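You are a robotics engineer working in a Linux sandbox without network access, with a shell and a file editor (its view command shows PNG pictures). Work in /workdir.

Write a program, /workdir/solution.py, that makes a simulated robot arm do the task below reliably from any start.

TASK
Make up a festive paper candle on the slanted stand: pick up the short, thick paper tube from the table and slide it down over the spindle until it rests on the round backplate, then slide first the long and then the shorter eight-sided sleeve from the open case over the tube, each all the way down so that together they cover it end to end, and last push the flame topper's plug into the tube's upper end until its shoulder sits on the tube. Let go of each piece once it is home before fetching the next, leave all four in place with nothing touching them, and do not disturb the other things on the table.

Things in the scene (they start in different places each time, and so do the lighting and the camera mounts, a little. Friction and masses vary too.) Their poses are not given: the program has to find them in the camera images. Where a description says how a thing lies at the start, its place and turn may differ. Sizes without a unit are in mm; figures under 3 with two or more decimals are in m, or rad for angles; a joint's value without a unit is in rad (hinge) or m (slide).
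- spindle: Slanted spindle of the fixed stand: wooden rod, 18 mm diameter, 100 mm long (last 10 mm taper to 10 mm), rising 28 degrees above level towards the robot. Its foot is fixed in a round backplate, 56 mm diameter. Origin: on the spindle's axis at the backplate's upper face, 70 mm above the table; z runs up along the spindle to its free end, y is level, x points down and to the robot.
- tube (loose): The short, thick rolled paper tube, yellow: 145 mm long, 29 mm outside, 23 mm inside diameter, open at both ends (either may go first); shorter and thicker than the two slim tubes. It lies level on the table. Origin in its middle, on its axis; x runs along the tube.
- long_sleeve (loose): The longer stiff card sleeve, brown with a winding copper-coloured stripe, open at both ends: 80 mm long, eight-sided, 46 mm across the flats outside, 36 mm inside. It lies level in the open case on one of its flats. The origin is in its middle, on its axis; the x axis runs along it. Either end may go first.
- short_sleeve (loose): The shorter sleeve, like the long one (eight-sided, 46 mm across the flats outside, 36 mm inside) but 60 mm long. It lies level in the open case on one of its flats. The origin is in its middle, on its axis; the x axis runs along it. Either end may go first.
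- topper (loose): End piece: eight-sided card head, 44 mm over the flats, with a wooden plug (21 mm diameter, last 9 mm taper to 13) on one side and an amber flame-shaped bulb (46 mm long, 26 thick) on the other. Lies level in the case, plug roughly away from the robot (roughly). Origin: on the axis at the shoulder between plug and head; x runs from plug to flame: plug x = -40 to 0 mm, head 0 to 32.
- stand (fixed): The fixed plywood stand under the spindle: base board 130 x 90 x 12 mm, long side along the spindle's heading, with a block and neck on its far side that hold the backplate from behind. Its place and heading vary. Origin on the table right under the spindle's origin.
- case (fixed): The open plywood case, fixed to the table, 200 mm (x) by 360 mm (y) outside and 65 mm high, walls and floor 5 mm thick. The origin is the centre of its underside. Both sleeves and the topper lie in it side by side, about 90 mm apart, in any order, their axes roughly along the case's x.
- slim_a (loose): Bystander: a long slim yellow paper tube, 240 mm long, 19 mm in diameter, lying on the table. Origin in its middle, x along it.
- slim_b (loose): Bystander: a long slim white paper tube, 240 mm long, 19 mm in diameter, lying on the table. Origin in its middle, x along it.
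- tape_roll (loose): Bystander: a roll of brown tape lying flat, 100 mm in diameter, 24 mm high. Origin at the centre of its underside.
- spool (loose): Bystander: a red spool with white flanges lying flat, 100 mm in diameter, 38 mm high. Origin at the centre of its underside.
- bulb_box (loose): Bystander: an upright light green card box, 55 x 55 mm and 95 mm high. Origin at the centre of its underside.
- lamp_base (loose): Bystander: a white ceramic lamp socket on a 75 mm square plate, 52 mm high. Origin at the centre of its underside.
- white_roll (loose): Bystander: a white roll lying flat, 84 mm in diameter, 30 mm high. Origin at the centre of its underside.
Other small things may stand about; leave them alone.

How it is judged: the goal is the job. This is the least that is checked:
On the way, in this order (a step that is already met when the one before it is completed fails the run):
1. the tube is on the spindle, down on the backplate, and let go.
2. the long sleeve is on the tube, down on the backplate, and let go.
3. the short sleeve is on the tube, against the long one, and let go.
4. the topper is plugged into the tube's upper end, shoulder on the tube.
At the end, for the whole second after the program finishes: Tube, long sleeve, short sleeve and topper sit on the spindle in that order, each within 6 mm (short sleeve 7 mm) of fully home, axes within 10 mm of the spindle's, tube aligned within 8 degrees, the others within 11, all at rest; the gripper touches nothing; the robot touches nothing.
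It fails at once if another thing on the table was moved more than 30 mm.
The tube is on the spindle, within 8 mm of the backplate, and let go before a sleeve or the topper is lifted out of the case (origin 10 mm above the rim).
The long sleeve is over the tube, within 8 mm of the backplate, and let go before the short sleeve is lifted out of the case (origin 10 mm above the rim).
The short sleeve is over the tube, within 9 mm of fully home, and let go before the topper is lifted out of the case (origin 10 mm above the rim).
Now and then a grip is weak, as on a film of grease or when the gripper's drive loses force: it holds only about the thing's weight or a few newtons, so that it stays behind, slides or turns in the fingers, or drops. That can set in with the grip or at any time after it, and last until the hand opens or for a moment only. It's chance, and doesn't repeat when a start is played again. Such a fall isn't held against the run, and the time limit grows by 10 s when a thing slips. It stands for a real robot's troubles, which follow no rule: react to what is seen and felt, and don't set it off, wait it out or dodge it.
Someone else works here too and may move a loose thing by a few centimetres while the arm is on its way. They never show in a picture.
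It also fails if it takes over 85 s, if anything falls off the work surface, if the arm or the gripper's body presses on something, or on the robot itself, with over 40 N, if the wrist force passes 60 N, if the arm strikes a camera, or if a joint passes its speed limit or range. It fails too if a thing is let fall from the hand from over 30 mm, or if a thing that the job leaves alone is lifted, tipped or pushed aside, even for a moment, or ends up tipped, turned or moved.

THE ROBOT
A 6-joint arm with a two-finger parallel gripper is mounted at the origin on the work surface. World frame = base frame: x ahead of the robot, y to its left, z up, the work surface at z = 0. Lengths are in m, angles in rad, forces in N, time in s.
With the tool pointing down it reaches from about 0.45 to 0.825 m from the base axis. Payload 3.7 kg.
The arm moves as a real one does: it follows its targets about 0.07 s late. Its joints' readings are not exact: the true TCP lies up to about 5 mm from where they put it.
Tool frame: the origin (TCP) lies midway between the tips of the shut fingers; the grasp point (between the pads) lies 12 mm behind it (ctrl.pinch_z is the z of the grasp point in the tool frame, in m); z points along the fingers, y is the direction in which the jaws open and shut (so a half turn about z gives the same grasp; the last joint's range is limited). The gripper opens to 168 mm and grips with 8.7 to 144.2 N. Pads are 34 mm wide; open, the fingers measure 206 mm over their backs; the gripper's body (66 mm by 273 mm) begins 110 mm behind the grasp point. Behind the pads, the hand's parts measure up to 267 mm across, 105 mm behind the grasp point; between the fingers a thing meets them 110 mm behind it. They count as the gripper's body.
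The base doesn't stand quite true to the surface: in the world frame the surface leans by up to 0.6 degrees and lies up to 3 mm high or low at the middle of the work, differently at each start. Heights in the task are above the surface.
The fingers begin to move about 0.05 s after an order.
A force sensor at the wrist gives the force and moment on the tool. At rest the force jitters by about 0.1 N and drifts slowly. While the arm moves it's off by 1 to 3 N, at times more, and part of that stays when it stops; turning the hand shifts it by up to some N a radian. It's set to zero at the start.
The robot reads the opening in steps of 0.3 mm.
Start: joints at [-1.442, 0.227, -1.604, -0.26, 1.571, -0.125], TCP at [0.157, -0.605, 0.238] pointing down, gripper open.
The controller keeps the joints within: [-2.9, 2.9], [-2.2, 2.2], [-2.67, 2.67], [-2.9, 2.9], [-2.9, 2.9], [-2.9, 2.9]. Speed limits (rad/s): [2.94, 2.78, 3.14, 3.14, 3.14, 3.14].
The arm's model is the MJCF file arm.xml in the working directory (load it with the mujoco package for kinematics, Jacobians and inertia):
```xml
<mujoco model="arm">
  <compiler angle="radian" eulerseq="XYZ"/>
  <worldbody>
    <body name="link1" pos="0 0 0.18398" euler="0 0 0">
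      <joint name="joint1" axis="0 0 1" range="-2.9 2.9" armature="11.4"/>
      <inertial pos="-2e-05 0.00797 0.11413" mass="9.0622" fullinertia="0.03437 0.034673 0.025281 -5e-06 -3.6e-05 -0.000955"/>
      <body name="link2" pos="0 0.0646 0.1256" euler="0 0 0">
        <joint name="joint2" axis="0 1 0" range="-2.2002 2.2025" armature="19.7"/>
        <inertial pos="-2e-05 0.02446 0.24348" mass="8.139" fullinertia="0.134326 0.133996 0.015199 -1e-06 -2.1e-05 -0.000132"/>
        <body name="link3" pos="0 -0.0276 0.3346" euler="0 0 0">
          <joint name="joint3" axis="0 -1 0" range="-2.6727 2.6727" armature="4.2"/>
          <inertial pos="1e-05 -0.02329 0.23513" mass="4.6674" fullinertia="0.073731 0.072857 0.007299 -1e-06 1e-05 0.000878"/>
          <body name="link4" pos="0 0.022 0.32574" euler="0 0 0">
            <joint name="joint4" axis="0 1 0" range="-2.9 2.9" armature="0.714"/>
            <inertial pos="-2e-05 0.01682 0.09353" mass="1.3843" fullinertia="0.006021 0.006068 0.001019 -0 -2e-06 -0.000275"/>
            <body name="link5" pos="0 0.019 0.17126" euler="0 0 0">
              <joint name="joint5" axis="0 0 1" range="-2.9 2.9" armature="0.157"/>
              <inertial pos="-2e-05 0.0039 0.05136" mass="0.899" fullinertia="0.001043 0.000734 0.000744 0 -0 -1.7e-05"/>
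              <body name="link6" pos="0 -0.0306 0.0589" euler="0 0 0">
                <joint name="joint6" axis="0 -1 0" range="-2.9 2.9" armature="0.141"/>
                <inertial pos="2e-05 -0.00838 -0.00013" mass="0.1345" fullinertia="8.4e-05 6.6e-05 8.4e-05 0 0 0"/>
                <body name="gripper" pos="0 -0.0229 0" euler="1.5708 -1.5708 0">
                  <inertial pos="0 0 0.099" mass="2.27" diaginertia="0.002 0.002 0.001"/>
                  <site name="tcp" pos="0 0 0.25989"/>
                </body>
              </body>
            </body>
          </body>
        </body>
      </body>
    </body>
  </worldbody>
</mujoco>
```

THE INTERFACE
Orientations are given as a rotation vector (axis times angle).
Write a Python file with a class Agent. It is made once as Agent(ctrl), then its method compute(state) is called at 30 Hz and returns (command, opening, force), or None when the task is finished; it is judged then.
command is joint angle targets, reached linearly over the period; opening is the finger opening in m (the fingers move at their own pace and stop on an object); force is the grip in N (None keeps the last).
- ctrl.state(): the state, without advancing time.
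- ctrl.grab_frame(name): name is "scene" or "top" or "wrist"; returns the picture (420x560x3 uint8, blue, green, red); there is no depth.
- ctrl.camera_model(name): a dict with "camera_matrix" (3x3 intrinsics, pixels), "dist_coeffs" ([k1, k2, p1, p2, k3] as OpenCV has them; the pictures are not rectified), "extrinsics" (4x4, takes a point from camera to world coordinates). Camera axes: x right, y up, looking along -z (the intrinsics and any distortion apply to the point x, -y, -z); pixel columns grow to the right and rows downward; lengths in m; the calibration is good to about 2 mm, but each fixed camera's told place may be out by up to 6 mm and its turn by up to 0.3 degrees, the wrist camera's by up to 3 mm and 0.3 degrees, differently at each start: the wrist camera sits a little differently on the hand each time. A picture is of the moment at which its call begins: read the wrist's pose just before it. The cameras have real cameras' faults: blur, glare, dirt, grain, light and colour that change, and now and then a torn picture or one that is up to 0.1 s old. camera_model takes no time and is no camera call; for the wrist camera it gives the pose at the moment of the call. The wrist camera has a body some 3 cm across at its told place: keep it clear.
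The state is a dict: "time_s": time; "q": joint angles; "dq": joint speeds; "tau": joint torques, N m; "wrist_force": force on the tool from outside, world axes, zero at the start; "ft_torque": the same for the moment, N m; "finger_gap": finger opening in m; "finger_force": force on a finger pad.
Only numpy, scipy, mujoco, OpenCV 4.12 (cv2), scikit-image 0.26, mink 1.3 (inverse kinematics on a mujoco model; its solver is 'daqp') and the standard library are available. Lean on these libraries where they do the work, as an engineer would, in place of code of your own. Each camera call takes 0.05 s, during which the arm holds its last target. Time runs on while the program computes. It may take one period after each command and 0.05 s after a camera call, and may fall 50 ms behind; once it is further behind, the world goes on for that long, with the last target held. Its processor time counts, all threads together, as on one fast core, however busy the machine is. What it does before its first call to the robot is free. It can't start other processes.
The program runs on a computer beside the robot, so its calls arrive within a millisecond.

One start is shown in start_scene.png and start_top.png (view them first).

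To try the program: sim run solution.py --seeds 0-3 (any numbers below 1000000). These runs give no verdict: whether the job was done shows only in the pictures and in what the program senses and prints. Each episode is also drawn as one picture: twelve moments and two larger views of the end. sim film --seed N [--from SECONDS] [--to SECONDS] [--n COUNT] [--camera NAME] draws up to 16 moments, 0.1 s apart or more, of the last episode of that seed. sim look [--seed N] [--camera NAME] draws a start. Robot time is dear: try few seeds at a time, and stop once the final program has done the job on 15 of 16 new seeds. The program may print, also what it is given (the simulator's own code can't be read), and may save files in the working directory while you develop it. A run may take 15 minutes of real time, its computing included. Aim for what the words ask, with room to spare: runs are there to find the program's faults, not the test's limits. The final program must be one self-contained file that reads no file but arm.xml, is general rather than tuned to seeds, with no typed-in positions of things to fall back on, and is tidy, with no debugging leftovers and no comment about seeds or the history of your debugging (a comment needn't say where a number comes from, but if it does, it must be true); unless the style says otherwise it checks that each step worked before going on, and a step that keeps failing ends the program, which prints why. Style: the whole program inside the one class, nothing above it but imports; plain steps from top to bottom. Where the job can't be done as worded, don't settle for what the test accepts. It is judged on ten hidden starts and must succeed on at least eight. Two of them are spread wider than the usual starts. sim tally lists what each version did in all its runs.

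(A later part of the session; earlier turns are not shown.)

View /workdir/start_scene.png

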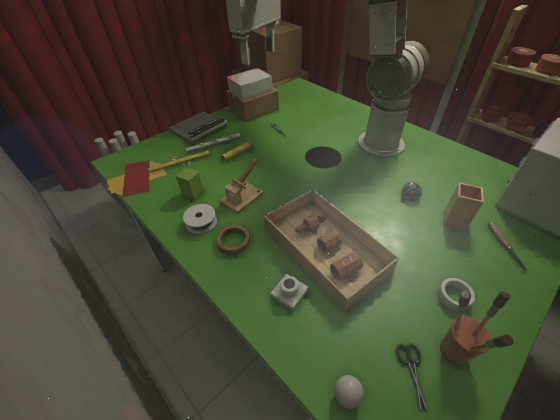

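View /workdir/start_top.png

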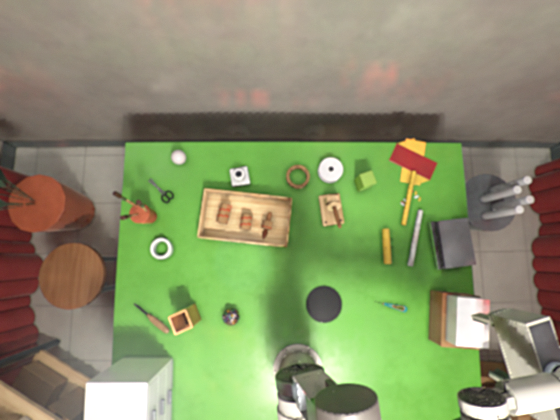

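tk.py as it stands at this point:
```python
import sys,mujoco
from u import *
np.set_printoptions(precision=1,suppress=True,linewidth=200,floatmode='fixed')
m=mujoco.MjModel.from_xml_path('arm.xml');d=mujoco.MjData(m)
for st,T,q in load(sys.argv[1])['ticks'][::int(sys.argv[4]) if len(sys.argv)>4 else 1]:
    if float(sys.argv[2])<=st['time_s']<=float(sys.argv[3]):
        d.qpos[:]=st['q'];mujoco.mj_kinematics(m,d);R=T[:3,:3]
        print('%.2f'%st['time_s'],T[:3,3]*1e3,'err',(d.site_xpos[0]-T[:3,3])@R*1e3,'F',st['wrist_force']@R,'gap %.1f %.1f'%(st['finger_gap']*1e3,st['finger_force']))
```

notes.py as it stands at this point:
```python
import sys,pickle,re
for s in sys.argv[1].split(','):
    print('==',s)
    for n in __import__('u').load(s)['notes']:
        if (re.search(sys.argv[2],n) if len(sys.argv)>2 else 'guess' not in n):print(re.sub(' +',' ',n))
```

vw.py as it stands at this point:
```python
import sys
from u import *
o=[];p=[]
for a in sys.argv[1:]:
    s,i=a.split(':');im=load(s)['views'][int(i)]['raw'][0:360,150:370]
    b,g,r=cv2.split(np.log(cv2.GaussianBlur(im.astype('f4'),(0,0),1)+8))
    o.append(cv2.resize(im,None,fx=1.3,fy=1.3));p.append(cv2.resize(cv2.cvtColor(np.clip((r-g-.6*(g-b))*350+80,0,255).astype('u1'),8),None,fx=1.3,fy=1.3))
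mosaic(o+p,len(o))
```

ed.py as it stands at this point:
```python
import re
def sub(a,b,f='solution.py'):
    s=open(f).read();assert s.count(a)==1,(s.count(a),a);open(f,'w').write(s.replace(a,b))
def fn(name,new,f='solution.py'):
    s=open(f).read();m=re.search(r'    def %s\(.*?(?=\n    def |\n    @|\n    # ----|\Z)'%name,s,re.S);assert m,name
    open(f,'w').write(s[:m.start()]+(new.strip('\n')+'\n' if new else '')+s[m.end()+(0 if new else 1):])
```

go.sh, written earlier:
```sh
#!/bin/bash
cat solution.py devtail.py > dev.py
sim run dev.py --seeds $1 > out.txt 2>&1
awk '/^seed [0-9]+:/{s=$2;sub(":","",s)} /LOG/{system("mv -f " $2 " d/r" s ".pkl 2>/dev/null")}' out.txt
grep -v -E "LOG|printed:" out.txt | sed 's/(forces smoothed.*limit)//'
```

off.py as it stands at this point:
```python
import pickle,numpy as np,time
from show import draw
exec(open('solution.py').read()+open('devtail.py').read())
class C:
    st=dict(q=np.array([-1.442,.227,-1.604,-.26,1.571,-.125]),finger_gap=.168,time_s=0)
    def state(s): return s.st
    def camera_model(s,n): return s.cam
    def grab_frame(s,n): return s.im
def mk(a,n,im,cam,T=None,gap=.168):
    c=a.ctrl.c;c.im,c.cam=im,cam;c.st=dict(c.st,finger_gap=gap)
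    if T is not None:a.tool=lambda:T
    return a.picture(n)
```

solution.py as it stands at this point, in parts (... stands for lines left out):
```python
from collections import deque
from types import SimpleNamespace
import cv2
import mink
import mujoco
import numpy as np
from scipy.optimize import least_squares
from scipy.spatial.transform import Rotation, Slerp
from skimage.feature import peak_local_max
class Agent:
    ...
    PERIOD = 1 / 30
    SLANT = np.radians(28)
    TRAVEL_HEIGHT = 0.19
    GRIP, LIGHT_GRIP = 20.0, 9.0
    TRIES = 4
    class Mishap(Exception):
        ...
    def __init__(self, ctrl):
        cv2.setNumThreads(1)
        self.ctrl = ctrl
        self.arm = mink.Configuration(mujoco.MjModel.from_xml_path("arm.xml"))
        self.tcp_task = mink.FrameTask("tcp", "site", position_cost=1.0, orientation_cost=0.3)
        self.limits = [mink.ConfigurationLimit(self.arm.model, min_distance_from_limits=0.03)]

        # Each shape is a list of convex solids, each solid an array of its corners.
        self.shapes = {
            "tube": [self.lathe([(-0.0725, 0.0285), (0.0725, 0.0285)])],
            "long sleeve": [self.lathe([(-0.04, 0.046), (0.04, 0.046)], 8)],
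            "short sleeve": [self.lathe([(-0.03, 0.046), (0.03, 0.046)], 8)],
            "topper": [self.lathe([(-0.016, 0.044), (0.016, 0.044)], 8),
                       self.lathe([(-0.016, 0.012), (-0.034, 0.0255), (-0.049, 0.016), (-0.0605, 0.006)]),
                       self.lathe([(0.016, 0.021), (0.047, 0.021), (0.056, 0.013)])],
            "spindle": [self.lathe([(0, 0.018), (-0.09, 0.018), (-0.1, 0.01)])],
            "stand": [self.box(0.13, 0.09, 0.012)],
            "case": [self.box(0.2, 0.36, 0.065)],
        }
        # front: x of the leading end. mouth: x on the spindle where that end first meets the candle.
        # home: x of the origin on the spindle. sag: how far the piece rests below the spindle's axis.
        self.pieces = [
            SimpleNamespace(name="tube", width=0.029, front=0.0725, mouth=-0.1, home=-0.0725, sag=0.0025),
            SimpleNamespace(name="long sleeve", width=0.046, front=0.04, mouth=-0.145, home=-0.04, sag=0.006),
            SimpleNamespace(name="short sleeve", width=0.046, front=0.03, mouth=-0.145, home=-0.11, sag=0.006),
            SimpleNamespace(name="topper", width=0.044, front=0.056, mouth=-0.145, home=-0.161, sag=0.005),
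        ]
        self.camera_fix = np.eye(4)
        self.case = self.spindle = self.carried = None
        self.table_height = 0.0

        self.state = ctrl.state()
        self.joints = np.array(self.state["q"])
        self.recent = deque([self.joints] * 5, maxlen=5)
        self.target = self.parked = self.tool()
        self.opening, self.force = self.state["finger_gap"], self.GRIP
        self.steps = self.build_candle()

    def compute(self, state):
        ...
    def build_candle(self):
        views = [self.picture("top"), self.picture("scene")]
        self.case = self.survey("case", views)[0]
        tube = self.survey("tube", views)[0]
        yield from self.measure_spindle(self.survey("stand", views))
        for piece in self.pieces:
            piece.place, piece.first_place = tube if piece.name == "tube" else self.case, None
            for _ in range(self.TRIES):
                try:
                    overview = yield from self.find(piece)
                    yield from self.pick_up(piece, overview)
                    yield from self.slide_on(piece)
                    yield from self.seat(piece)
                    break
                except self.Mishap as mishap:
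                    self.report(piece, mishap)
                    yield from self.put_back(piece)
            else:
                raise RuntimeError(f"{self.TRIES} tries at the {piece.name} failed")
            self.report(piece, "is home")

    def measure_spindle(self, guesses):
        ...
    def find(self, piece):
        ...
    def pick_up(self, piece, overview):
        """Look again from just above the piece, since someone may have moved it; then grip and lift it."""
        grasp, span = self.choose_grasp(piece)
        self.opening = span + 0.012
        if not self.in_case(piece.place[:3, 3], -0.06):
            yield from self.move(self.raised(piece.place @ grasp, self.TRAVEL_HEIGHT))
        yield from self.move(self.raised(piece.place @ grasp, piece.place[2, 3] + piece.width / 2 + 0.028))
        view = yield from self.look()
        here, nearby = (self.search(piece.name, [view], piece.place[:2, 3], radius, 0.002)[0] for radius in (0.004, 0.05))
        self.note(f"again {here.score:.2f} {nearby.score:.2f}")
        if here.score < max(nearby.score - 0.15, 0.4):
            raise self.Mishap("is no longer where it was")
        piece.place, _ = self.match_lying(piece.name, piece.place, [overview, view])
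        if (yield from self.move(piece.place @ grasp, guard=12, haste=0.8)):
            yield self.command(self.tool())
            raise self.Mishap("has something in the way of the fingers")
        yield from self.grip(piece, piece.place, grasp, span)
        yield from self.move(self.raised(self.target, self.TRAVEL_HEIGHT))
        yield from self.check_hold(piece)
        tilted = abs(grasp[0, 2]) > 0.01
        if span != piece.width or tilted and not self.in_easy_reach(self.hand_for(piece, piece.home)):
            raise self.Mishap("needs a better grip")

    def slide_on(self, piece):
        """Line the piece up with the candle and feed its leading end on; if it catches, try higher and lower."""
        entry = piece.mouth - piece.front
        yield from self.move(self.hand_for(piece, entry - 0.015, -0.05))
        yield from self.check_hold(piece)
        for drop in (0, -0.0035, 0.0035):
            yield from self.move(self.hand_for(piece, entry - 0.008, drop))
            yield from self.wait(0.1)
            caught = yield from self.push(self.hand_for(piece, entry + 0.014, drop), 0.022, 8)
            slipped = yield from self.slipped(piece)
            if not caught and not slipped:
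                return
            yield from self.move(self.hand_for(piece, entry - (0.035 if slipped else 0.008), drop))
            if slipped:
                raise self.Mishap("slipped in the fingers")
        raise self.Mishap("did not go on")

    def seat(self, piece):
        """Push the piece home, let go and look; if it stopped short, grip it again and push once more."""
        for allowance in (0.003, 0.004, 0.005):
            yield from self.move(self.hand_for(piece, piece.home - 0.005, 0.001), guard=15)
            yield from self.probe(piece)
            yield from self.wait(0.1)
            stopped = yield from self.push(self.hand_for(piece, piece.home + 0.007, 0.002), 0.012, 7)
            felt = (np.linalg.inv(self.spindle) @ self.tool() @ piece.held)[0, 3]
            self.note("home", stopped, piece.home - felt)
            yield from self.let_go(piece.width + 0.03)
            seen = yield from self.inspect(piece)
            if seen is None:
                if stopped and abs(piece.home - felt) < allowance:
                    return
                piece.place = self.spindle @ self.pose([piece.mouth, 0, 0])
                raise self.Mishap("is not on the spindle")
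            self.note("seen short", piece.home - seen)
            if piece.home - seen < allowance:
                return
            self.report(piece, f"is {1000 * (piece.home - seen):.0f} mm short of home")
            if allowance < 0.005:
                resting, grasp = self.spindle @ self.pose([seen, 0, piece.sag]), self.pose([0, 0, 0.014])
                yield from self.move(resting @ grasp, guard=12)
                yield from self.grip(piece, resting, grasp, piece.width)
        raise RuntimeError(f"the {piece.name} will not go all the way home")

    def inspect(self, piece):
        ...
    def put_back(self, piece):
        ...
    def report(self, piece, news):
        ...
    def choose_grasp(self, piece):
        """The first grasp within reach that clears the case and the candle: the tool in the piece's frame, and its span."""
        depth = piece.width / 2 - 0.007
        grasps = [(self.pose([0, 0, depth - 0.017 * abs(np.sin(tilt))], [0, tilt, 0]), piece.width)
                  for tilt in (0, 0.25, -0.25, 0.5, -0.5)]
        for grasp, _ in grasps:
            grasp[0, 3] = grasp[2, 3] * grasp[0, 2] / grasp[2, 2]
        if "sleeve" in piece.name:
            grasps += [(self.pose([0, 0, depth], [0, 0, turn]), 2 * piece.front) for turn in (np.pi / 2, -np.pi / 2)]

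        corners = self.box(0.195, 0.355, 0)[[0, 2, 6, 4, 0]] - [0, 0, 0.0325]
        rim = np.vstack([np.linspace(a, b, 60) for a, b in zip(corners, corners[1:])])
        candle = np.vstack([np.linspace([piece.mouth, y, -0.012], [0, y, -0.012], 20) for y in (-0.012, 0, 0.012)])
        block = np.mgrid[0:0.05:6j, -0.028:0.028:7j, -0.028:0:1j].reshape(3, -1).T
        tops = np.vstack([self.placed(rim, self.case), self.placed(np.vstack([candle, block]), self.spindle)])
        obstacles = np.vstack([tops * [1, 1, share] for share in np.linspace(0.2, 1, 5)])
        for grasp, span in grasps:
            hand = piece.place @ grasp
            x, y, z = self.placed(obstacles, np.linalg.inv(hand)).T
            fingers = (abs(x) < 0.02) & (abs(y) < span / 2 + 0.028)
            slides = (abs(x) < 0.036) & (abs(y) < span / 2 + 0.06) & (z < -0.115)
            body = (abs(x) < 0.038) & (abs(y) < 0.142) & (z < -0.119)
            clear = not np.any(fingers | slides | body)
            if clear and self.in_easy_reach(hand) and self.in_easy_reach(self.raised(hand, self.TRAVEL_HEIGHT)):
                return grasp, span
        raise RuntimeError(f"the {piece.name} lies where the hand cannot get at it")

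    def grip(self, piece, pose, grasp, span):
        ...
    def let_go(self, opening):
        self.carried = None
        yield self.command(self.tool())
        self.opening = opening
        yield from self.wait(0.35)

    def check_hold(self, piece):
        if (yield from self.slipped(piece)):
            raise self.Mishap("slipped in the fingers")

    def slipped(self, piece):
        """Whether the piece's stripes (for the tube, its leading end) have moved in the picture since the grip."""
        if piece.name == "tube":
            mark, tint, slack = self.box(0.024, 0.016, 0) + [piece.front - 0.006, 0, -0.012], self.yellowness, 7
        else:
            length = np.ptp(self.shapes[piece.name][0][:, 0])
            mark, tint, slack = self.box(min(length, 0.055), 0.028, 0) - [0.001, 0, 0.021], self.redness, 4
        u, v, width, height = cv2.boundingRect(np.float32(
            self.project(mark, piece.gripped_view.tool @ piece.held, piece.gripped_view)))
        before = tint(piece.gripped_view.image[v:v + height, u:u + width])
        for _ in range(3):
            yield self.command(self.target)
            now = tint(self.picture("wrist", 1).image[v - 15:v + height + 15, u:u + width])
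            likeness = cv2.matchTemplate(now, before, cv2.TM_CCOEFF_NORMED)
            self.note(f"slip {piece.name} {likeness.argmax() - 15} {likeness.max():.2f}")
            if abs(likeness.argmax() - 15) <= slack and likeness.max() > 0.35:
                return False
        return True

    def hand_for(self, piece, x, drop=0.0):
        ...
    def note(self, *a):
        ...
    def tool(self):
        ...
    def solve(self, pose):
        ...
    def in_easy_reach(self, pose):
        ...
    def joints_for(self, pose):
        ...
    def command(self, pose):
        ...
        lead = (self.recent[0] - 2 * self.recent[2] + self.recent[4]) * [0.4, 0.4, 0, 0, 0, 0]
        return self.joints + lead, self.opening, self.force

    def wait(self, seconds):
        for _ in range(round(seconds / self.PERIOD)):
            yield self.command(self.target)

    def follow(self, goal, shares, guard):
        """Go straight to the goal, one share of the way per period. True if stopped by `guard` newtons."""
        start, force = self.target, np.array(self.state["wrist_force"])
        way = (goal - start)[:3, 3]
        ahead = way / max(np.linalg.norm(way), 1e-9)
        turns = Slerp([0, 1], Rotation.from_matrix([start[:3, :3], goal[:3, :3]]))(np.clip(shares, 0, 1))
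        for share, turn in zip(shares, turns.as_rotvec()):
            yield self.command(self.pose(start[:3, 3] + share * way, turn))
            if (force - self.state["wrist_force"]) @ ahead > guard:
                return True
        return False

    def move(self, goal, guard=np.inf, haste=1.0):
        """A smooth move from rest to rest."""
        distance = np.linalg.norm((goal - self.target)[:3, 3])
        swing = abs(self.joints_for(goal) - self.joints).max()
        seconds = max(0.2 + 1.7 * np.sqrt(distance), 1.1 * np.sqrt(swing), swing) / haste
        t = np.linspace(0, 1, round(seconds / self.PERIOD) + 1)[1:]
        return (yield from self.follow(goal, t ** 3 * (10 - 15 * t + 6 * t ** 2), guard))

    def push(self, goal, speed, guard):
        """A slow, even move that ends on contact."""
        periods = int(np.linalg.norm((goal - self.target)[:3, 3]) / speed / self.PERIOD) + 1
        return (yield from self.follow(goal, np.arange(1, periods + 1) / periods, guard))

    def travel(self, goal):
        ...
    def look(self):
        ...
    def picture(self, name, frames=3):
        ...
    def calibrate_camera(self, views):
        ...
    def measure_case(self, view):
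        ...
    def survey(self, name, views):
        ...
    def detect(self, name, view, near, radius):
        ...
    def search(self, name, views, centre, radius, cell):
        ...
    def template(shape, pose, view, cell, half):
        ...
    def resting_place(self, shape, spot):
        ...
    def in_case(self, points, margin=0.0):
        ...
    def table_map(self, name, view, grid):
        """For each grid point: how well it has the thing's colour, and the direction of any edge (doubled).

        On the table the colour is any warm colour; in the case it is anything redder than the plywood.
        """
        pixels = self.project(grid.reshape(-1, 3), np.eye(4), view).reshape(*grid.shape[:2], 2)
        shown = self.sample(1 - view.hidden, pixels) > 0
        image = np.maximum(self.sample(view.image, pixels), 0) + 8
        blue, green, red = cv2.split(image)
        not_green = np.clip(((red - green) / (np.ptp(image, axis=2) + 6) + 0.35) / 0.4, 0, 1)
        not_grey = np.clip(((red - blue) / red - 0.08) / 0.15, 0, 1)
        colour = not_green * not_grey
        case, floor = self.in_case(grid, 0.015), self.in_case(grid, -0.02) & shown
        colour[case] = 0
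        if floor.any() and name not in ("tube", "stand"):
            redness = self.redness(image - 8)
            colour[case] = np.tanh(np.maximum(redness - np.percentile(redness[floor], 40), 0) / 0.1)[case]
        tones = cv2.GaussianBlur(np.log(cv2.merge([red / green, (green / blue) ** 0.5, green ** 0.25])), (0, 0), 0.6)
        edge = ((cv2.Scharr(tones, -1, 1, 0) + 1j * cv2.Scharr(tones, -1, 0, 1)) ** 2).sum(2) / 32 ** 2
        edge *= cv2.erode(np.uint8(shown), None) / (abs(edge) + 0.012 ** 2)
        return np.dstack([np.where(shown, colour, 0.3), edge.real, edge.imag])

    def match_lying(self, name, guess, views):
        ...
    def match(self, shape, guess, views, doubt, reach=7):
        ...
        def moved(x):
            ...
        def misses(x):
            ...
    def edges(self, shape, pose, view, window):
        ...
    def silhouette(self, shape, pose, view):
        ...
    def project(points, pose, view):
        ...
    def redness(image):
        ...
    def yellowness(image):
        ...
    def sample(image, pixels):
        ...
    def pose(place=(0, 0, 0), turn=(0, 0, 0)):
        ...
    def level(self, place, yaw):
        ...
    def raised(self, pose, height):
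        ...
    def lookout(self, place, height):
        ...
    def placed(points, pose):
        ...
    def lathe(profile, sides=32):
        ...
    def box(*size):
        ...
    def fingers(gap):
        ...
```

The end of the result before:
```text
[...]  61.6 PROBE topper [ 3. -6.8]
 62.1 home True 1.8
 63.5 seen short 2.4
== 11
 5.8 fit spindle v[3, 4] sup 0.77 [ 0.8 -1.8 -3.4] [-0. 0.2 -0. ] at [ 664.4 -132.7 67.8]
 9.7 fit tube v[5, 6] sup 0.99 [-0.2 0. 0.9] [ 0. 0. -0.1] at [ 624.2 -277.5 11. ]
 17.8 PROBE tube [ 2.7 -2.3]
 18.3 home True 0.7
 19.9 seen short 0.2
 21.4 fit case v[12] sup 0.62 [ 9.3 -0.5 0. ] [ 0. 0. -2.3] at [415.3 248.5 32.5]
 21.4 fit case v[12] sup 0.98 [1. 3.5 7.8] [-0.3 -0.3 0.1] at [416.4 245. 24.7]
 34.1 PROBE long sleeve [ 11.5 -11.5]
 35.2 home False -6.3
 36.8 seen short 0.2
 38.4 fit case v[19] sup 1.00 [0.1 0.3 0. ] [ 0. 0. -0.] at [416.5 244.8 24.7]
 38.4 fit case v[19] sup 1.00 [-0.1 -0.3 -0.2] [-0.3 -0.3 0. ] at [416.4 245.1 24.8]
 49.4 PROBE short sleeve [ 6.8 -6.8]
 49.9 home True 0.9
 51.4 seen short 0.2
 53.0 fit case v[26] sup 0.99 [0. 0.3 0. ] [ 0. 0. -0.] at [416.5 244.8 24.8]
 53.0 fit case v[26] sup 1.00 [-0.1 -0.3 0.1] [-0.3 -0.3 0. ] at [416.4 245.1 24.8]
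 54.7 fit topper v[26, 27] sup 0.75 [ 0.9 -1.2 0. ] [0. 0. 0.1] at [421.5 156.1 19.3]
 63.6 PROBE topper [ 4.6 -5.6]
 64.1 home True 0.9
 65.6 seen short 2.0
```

```bash
cd /workdir; python tk.py 3 11 18 4; python notes.py 3 'slip tube'; python vw.py 3:7 3:8 3:9 3:10
```

View /workdir/m.png

```text
11.00 [ 641.5 -238.8    6.9] err [-0.1  0.1 -0.3] F [-0.8 -0.5  0.6] gap 27.7 20.0
11.13 [ 641.5 -238.8    7.0] err [-0.1  0.1 -0.2] F [-1.1 -0.5  0.6] gap 27.7 20.0
11.42 [ 641.5 -238.8   14.8] err [-0.1  0.1  6.9] F [-1.0 -0.1  1.7] gap 27.7 11.7
11.55 [ 641.5 -238.8   42.2] err [-0.8 -1.3 23.8] F [-1.3 -0.9  3.7] gap 27.7 11.7
11.68 [ 641.5 -238.8   86.3] err [-0.7 -1.2 35.3] F [-0.9 -0.4  2.8] gap 27.7 11.7
11.82 [ 641.5 -238.8  134.1] err [-0.4 -0.5 35.7] F [-1.6 -0.7  2.2] gap 27.7 11.7
11.95 [ 641.5 -238.8  171.1] err [ 0.2  0.7 24.1] F [ 0.2 -0.8 -0.8] gap 27.7 11.7
12.08 [ 641.5 -238.8  188.1] err [0.6 1.6 6.9] F [-1.3 -0.7 -2.5] gap 27.7 11.7
12.22 [ 641.5 -238.8  190.0] err [ 0.5  1.5 -3.1] F [-1.4 -0.4 -2.2] gap 27.7 11.7
12.40 [ 637.9 -237.3  190.0] err [1.7 3.4 0.2] F [-0.8  0.2  0.6] gap 27.7 11.7
12.53 [ 617.8 -228.5  190.1] err [ 9.0 15.5  1.4] F [-0.7  2.7  0.6] gap 27.7 11.7
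12.67 [ 576.9 -210.7  190.4] err [20.3 28.4 -1.4] F [ 0.5  1.6 -0.4] gap 27.7 11.7
12.80 [ 520.5 -186.2  190.7] err [31.2 34.0 -6.2] F [-0.3  1.7  0.1] gap 27.7 11.7
12.93 [ 459.3 -159.6  191.1] err [ 36.4  30.9 -11.5] F [ 1.1 -1.5  0.4] gap 27.7 11.7
13.07 [ 405.9 -136.4  191.4] err [ 32.6  22.2 -13.7] F [-1.6 -0.5  0.6] gap 27.7 11.7
13.20 [ 370.0 -120.8  191.6] err [ 21.5  12.4 -10.6] F [-2.7 -1.8  2.3] gap 27.7 11.7
13.33 [ 354.9 -114.2  191.7] err [ 8.1  4.1 -4.3] F [-3.4 -0.7  1.3] gap 27.7 11.7
13.47 [ 353.3 -113.5  191.7] err [ 0.5  0.0 -0.2] F [-1.3 -0.6  1.1] gap 27.7 11.7
13.65 [ 351.8 -113.6  187.5] err [-0.5 -0.1 -3.7] F [-0.4 -0.1  0.1] gap 27.7 11.7
13.78 [ 345.6 -113.9  170.6] err [ -1.1   0.2 -14.8] F [-1.3  0.7 -2.3] gap 27.7 11.7
13.92 [ 338.7 -114.2  151.6] err [ -1.7  -0.3 -14.0] F [-0.3 -0.1  1.0] gap 27.7 11.7
14.05 [ 336.1 -114.4  144.3] err [-1.4 -1.1 -2.5] F [-1.7 -0.7  3.2] gap 27.7 11.7
14.18 [ 336.1 -114.4  144.2] err [-0.5 -0.7  1.3] F [-0.9  0.1  0.1] gap 27.7 11.7
14.32 [ 338.7 -114.2  142.8] err [-2.4 -0.0  0.2] F [-1.2 -0.1  0.4] gap 27.7 11.7
14.45 [ 341.2 -114.1  141.5] err [-2.4  0.7 -0.2] F [-0.7 -0.1  0.8] gap 27.7 11.7
14.58 [ 343.8 -114.0  140.1] err [-2.3  0.4  0.1] F [-0.7  0.1  0.7] gap 27.7 11.7
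14.72 [ 346.4 -113.8  138.7] err [-2.2  0.1  0.1] F [-1.0 -0.2  0.9] gap 27.7 11.7
14.85 [ 349.0 -113.7  137.4] err [-2.2  0.1  0.0] F [-1.1  0.3  0.8] gap 27.7 11.7
14.98 [ 351.6 -113.6  136.0] err [-2.2  0.0  0.0] F [-0.7 -0.1  0.8] gap 27.7 11.7
15.12 [ 354.2 -113.5  134.6] err [-2.1  0.0  0.0] F [-0.5 -0.0  0.5] gap 27.7 11.7
15.25 [ 355.6 -113.4  133.9] err [-0.8  0.0  0.0] F [-0.6 -0.0  0.7] gap 27.7 11.7
15.43 [ 362.0 -113.1  130.4] err [-6.6  0.1 -0.3] F [-2.5  0.0  0.8] gap 27.7 11.7
15.57 [ 381.6 -112.0  119.6] err [-17.8   0.1  -0.8] F [-2.7  0.1  0.7] gap 27.7 11.7
15.70 [ 406.3 -110.8  106.2] err [-21.0   0.1  -0.7] F [0.0 0.5 0.0] gap 27.7 11.7
15.83 [ 422.9 -109.9   97.1] err [-12.6   0.4  -0.5] F [ -7.3  -1.0 -16.0] gap 27.7 20.0
15.97 [ 426.5 -109.8   95.1] err [-0.7  1.1 -1.6] F [ -6.6  -0.5 -18.3] gap 27.7 20.0
16.10 [ 426.5 -109.8   95.1] err [ 1.5  1.0 -1.7] F [ -4.2   0.3 -13.9] gap 27.7 20.0
16.23 [ 426.5 -109.8   95.1] err [ 1.5  1.0 -1.8] F [ -4.2   0.4 -14.0] gap 27.7 20.0
16.37 [ 425.9 -109.8   94.2] err [ 1.7  1.1 -2.8] F [ -8.2  -0.8 -16.1] gap 27.7 20.0
16.50 [ 426.0 -109.8   94.3] err [ 2.0  1.1 -2.6] F [ -8.0  -0.9 -20.2] gap 27.7 20.0
16.63 [ 426.5 -109.8   95.1] err [ 1.9  1.1 -1.7] F [ -3.8   0.3 -15.0] gap 27.7 20.0
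16.77 [ 426.5 -109.8   95.1] err [ 1.7  1.0 -1.8] F [ 1.4  1.9 -8.2] gap 27.7 20.0
16.90 [ 426.5 -109.8   95.1] err [ 1.7  1.0 -1.8] F [ 1.4  1.9 -8.3] gap 27.7 20.0
17.03 [ 426.8 -109.7   95.8] err [ 1.7  1.0 -1.0] F [ 1.5  1.7 -7.7] gap 27.7 20.0
17.17 [ 426.8 -109.7   95.8] err [ 1.2  0.6 -1.1] F [ 1.3  0.9 -4.3] gap 27.7 20.0
17.30 [ 426.5 -109.8   95.1] err [ 1.0  0.5 -1.8] F [ 1.2  1.5 -9.1] gap 27.7 20.0
17.43 [ 426.5 -109.8   95.1] err [ 1.1  0.5 -1.7] F [ -4.1   0.2 -14.3] gap 27.7 20.0
17.57 [ 427.8 -109.7   94.3] err [-0.3  0.6 -1.8] F [ -8.6  -0.5 -19.7] gap 27.7 20.0
17.70 [ 429.1 -109.6   93.4] err [-0.7  0.7 -2.0] F [ -7.7  -0.8 -19.0] gap 27.7 20.0
17.83 [ 430.9 -110.4   94.8] err [0.0 0.0 0.0] F [-13.0  -1.5 -22.9] gap 27.7 20.0
17.97 [ 430.9 -110.4   94.8] err [ 0.2 -0.0 -0.5] F [-1.1  0.2 -2.0] gap 31.1 0.0
== 3
 12.2 slip tube 0 0.98
 13.5 slip tube 1 0.99
 15.2 slip tube 5 0.91
```

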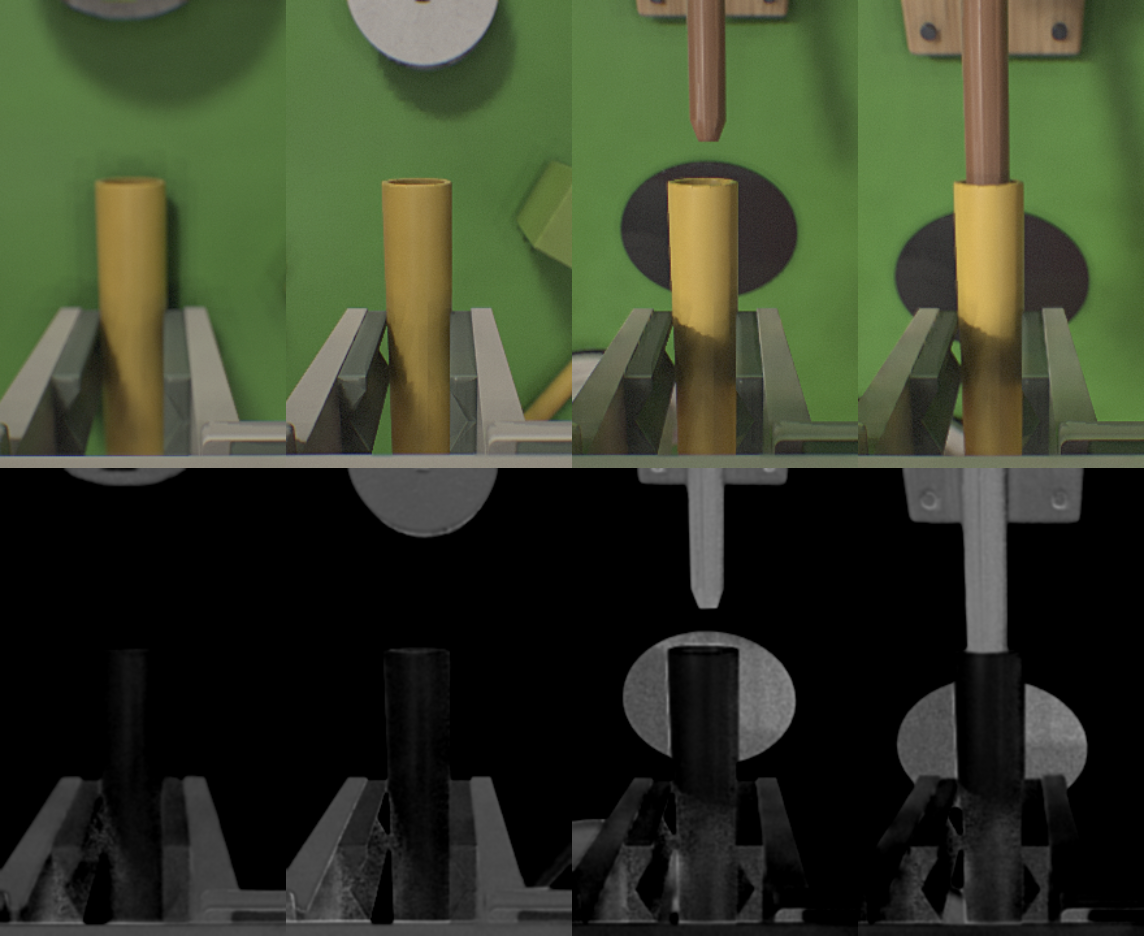

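```bash
cd /workdir; python - <<'E'
from ed import *
sub('''            yield from self.probe(piece)
''','')
sub('''        piece.place, _ = self.match_lying(piece.name, piece.place, [overview, view])
        if (yield from self.move(piece.place @ grasp, guard=12, haste=0.8)):
            yield self.command(self.tool())
''','''        first_try = piece.place is piece.first_place
        piece.place, _ = self.match_lying(piece.name, piece.place, [view] if piece.name == "tube" else [overview, view])
        goal = piece.place @ grasp
        piece.crowded = yield from self.move(goal, 12, haste=0.7) if first_try else self.push(goal, 0.03, 12)
        if piece.crowded:
            yield self.command(self.tool())
''')
sub('''piece.place, piece.first_place = tube if piece.name == "tube" else self.case, None''','''piece.place = tube if piece.name == "tube" else self.case
            piece.first_place, piece.crowded = None, False''')
sub('''            grasps += [(self.pose([0, 0, depth], [0, 0, turn]), 2 * piece.front) for turn in (np.pi / 2, -np.pi / 2)]
''','''            by_the_ends = [(self.pose([0, 0, depth], [0, 0, turn]), 2 * piece.front) for turn in (np.pi / 2, -np.pi / 2)]
            by_the_ends.sort(key=lambda option: -(piece.place @ option[0])[:2, 0] @ piece.place[:2, 3])
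            grasps = by_the_ends + grasps if piece.crowded else grasps + by_the_ends
''')
sub('slipped = yield from self.slipped(piece)','slipped = yield from self.slipped(piece, 12)')
sub('if (yield from self.slipped(piece)):','if (yield from self.slipped(piece, 7 if piece.name == "tube" else 4)):')
sub('def slipped(self, piece):','def slipped(self, piece, slack):')
sub('''have moved in the picture since the grip."""''','''have moved over `slack` pixels since the grip."""''')
sub('mark, tint, slack = self.box(0.024','mark, tint = self.box(0.024');sub('self.yellowness, 7','self.yellowness')
sub('mark, tint, slack = self.box(min','mark, tint = self.box(min');sub('self.redness, 4','self.redness')
sub('''            yield from self.move(self.hand_for(piece, piece.home - 0.005, 0.001), guard=15)
''','''            self.carried = None
            yield from self.move(self.slid_to(piece, piece.home - 0.005), guard=15, haste=0.8)
''')
sub('self.hand_for(piece, piece.home + 0.007, 0.002)','self.slid_to(piece, piece.home + 0.007)')
sub('''    def note(''','''    def slid_to(self, piece, x):
        """The tool pose that slides the held piece on from where it is to x, easing it down towards its rest."""
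        now = (np.linalg.inv(self.spindle) @ self.target @ piece.held)[0, 3]
        return self.pose(self.spindle[:3, :3] @ [x - now, 0, 0.0008]) @ self.target

    def note(''')
fn('follow','''
    def follow(self, goal, shares, guard):
        """Go straight to the goal, by the given share of the way in each period.

        A guarded move gives way to side forces, and stops and returns True at `guard` newtons from ahead.
        """
        start, rest_force = self.target[:3, 3].copy(), np.array(self.state["wrist_force"])
        way = goal[:3, 3] - start
        ahead = way / max(np.linalg.norm(way), 1e-9)
        turns = Slerp([0, 1], Rotation.from_matrix([self.target[:3, :3], goal[:3, :3]]))(np.clip(shares, 0, 1))
        for share, turn in zip(shares, turns.as_rotvec()):
            yield self.command(self.pose(start + share * way, turn))
            if guard:
                force = self.state["wrist_force"] - rest_force
                if -force @ ahead > guard:
                    return True
                sideways = force - (force @ ahead) * ahead
                start += 2e-5 * (sideways - np.clip(sideways, -4, 4))
        return False
''')
sub('guard=np.inf','guard=None')
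sub('for allowance in (0.003, 0.004, 0.005)','for allowance in (0.0035, 0.0045, 0.005)')
s=open('devtail.py').read();s=s[:s.index('    def probe')];open('devtail.py','w').write(s)
open('inject.py','w').write('''
_B2=Agent
class Agent(_B2):
    when=None;done=False
    def slide_on(s,p):
        r=np.random.default_rng(int(abs(s.L['views'][0]['camera'][0][3])*1e7%1e5));k=r.permutation(4)[:2];dt=r.uniform(0,2.0,4)
        i=s.pieces.index(p)
        if i in k and not hasattr(p,'inj'):
            p.inj=1;s.when=s.state['time_s']+dt[i];s.w=p.width;print('inject',p.name,round(dt[i],2),round(s.when,1))
        return (yield from super().slide_on(p))
    def compute(s,st):
        r=super().compute(st)
        if r and s.when and s.when<st['time_s']<s.when+.22:r=(r[0],s.w+.005,r[2])
        return r
''')
sub('devtail.py >','devtail.py $2 >','go.sh')
E
time ./go.sh 12-17 inject.py
```

```text
seed 12: ran (48.08 s, 2.98 s of it while the program computed)
  peaks : {'wrist_N': 19.22, 'joint_speed': 0.56}
    inject tube 0.38 13.4
    13.8 s: the tube fell out of the fingers.
    26.2 s: the tube is home.
    38.2 s: the long sleeve is home.
    inject short sleeve 0.51 44.5
    44.9 s: the short sleeve fell out of the fingers.
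    Stopped: the short sleeve lies where the hand cannot get at it.
seed 13: ran (29.86 s, 3.04 s of it while the program computed)
  peaks : {'wrist_N': 29.19, 'joint_speed': 0.67}; upsets: ['tube was moved 32 mm at 7.1 s']
    18.9 s: the tube is home.
    inject long sleeve 0.8 26.1
    26.5 s: the long sleeve fell out of the fingers.
    Stopped: the long sleeve lies where the hand cannot get at it.
seed 14: ran (29.02 s, 2.1 s of it while the program computed)
  peaks : {'wrist_N': 5.92, 'joint_speed': 0.65}
    19.1 s: the tube is home.
    inject long sleeve 0.56 25.8
    26.2 s: the long sleeve fell out of the fingers.
    Stopped: the long sleeve lies where the hand cannot get at it.
seed 15: ran (45.27 s, 5.95 s of it while the program computed)
  peaks : {'wrist_N': 16.28, 'joint_speed': 0.59}
    18.5 s: the tube is home.
    inject long sleeve 0.2 25.2
    25.7 s: the long sleeve fell out of the fingers.
    34.1 s: the long sleeve needs a better grip.
    Stopped: the long sleeve lies where the hand cannot get at it.
seed 16: ran (43.68 s, 3.66 s of it while the program computed)
  peaks : {'wrist_N': 32.91, 'joint_speed': 0.59}; upsets: ['tube was moved 20 mm at 1.7 s']
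    18.7 s: the tube is home.
    inject long sleeve 1.87 26.4
    26.9 s: the long sleeve fell out of the fingers.
    36.4 s: the long sleeve slipped in the fingers.
    Stopped: the long sleeve lies where the hand cannot get at it.
seed 17: ran (76.73 s, 5.11 s of it while the program computed)
  peaks : {'wrist_N': 18.48, 'joint_speed': 0.57}
    18.6 s: the tube is home.
    inject long sleeve 1.61 26.8
    27.2 s: the long sleeve fell out of the fingers.
    41.7 s: the long sleeve is home.
    53.3 s: the short sleeve is home.
    inject topper 1.5 60.9
    61.3 s: the topper fell out of the fingers.
    75.3 s: the topper is home.
seed 12 drawn, picture: /workdir/pics/film_48_12.png
seed 13 drawn, picture: /workdir/pics/film_48_13.png
seed 14 drawn, picture: /workdir/pics/film_48_14.png
seed 15 drawn, picture: /workdir/pics/film_48_15.png
seed 16 drawn, picture: /workdir/pics/film_48_16.png
seed 17 drawn, picture: /workdir/pics/film_48_17.png
6 run

real	3m38.364s
user	0m0.067s
sys	0m0.039s
```

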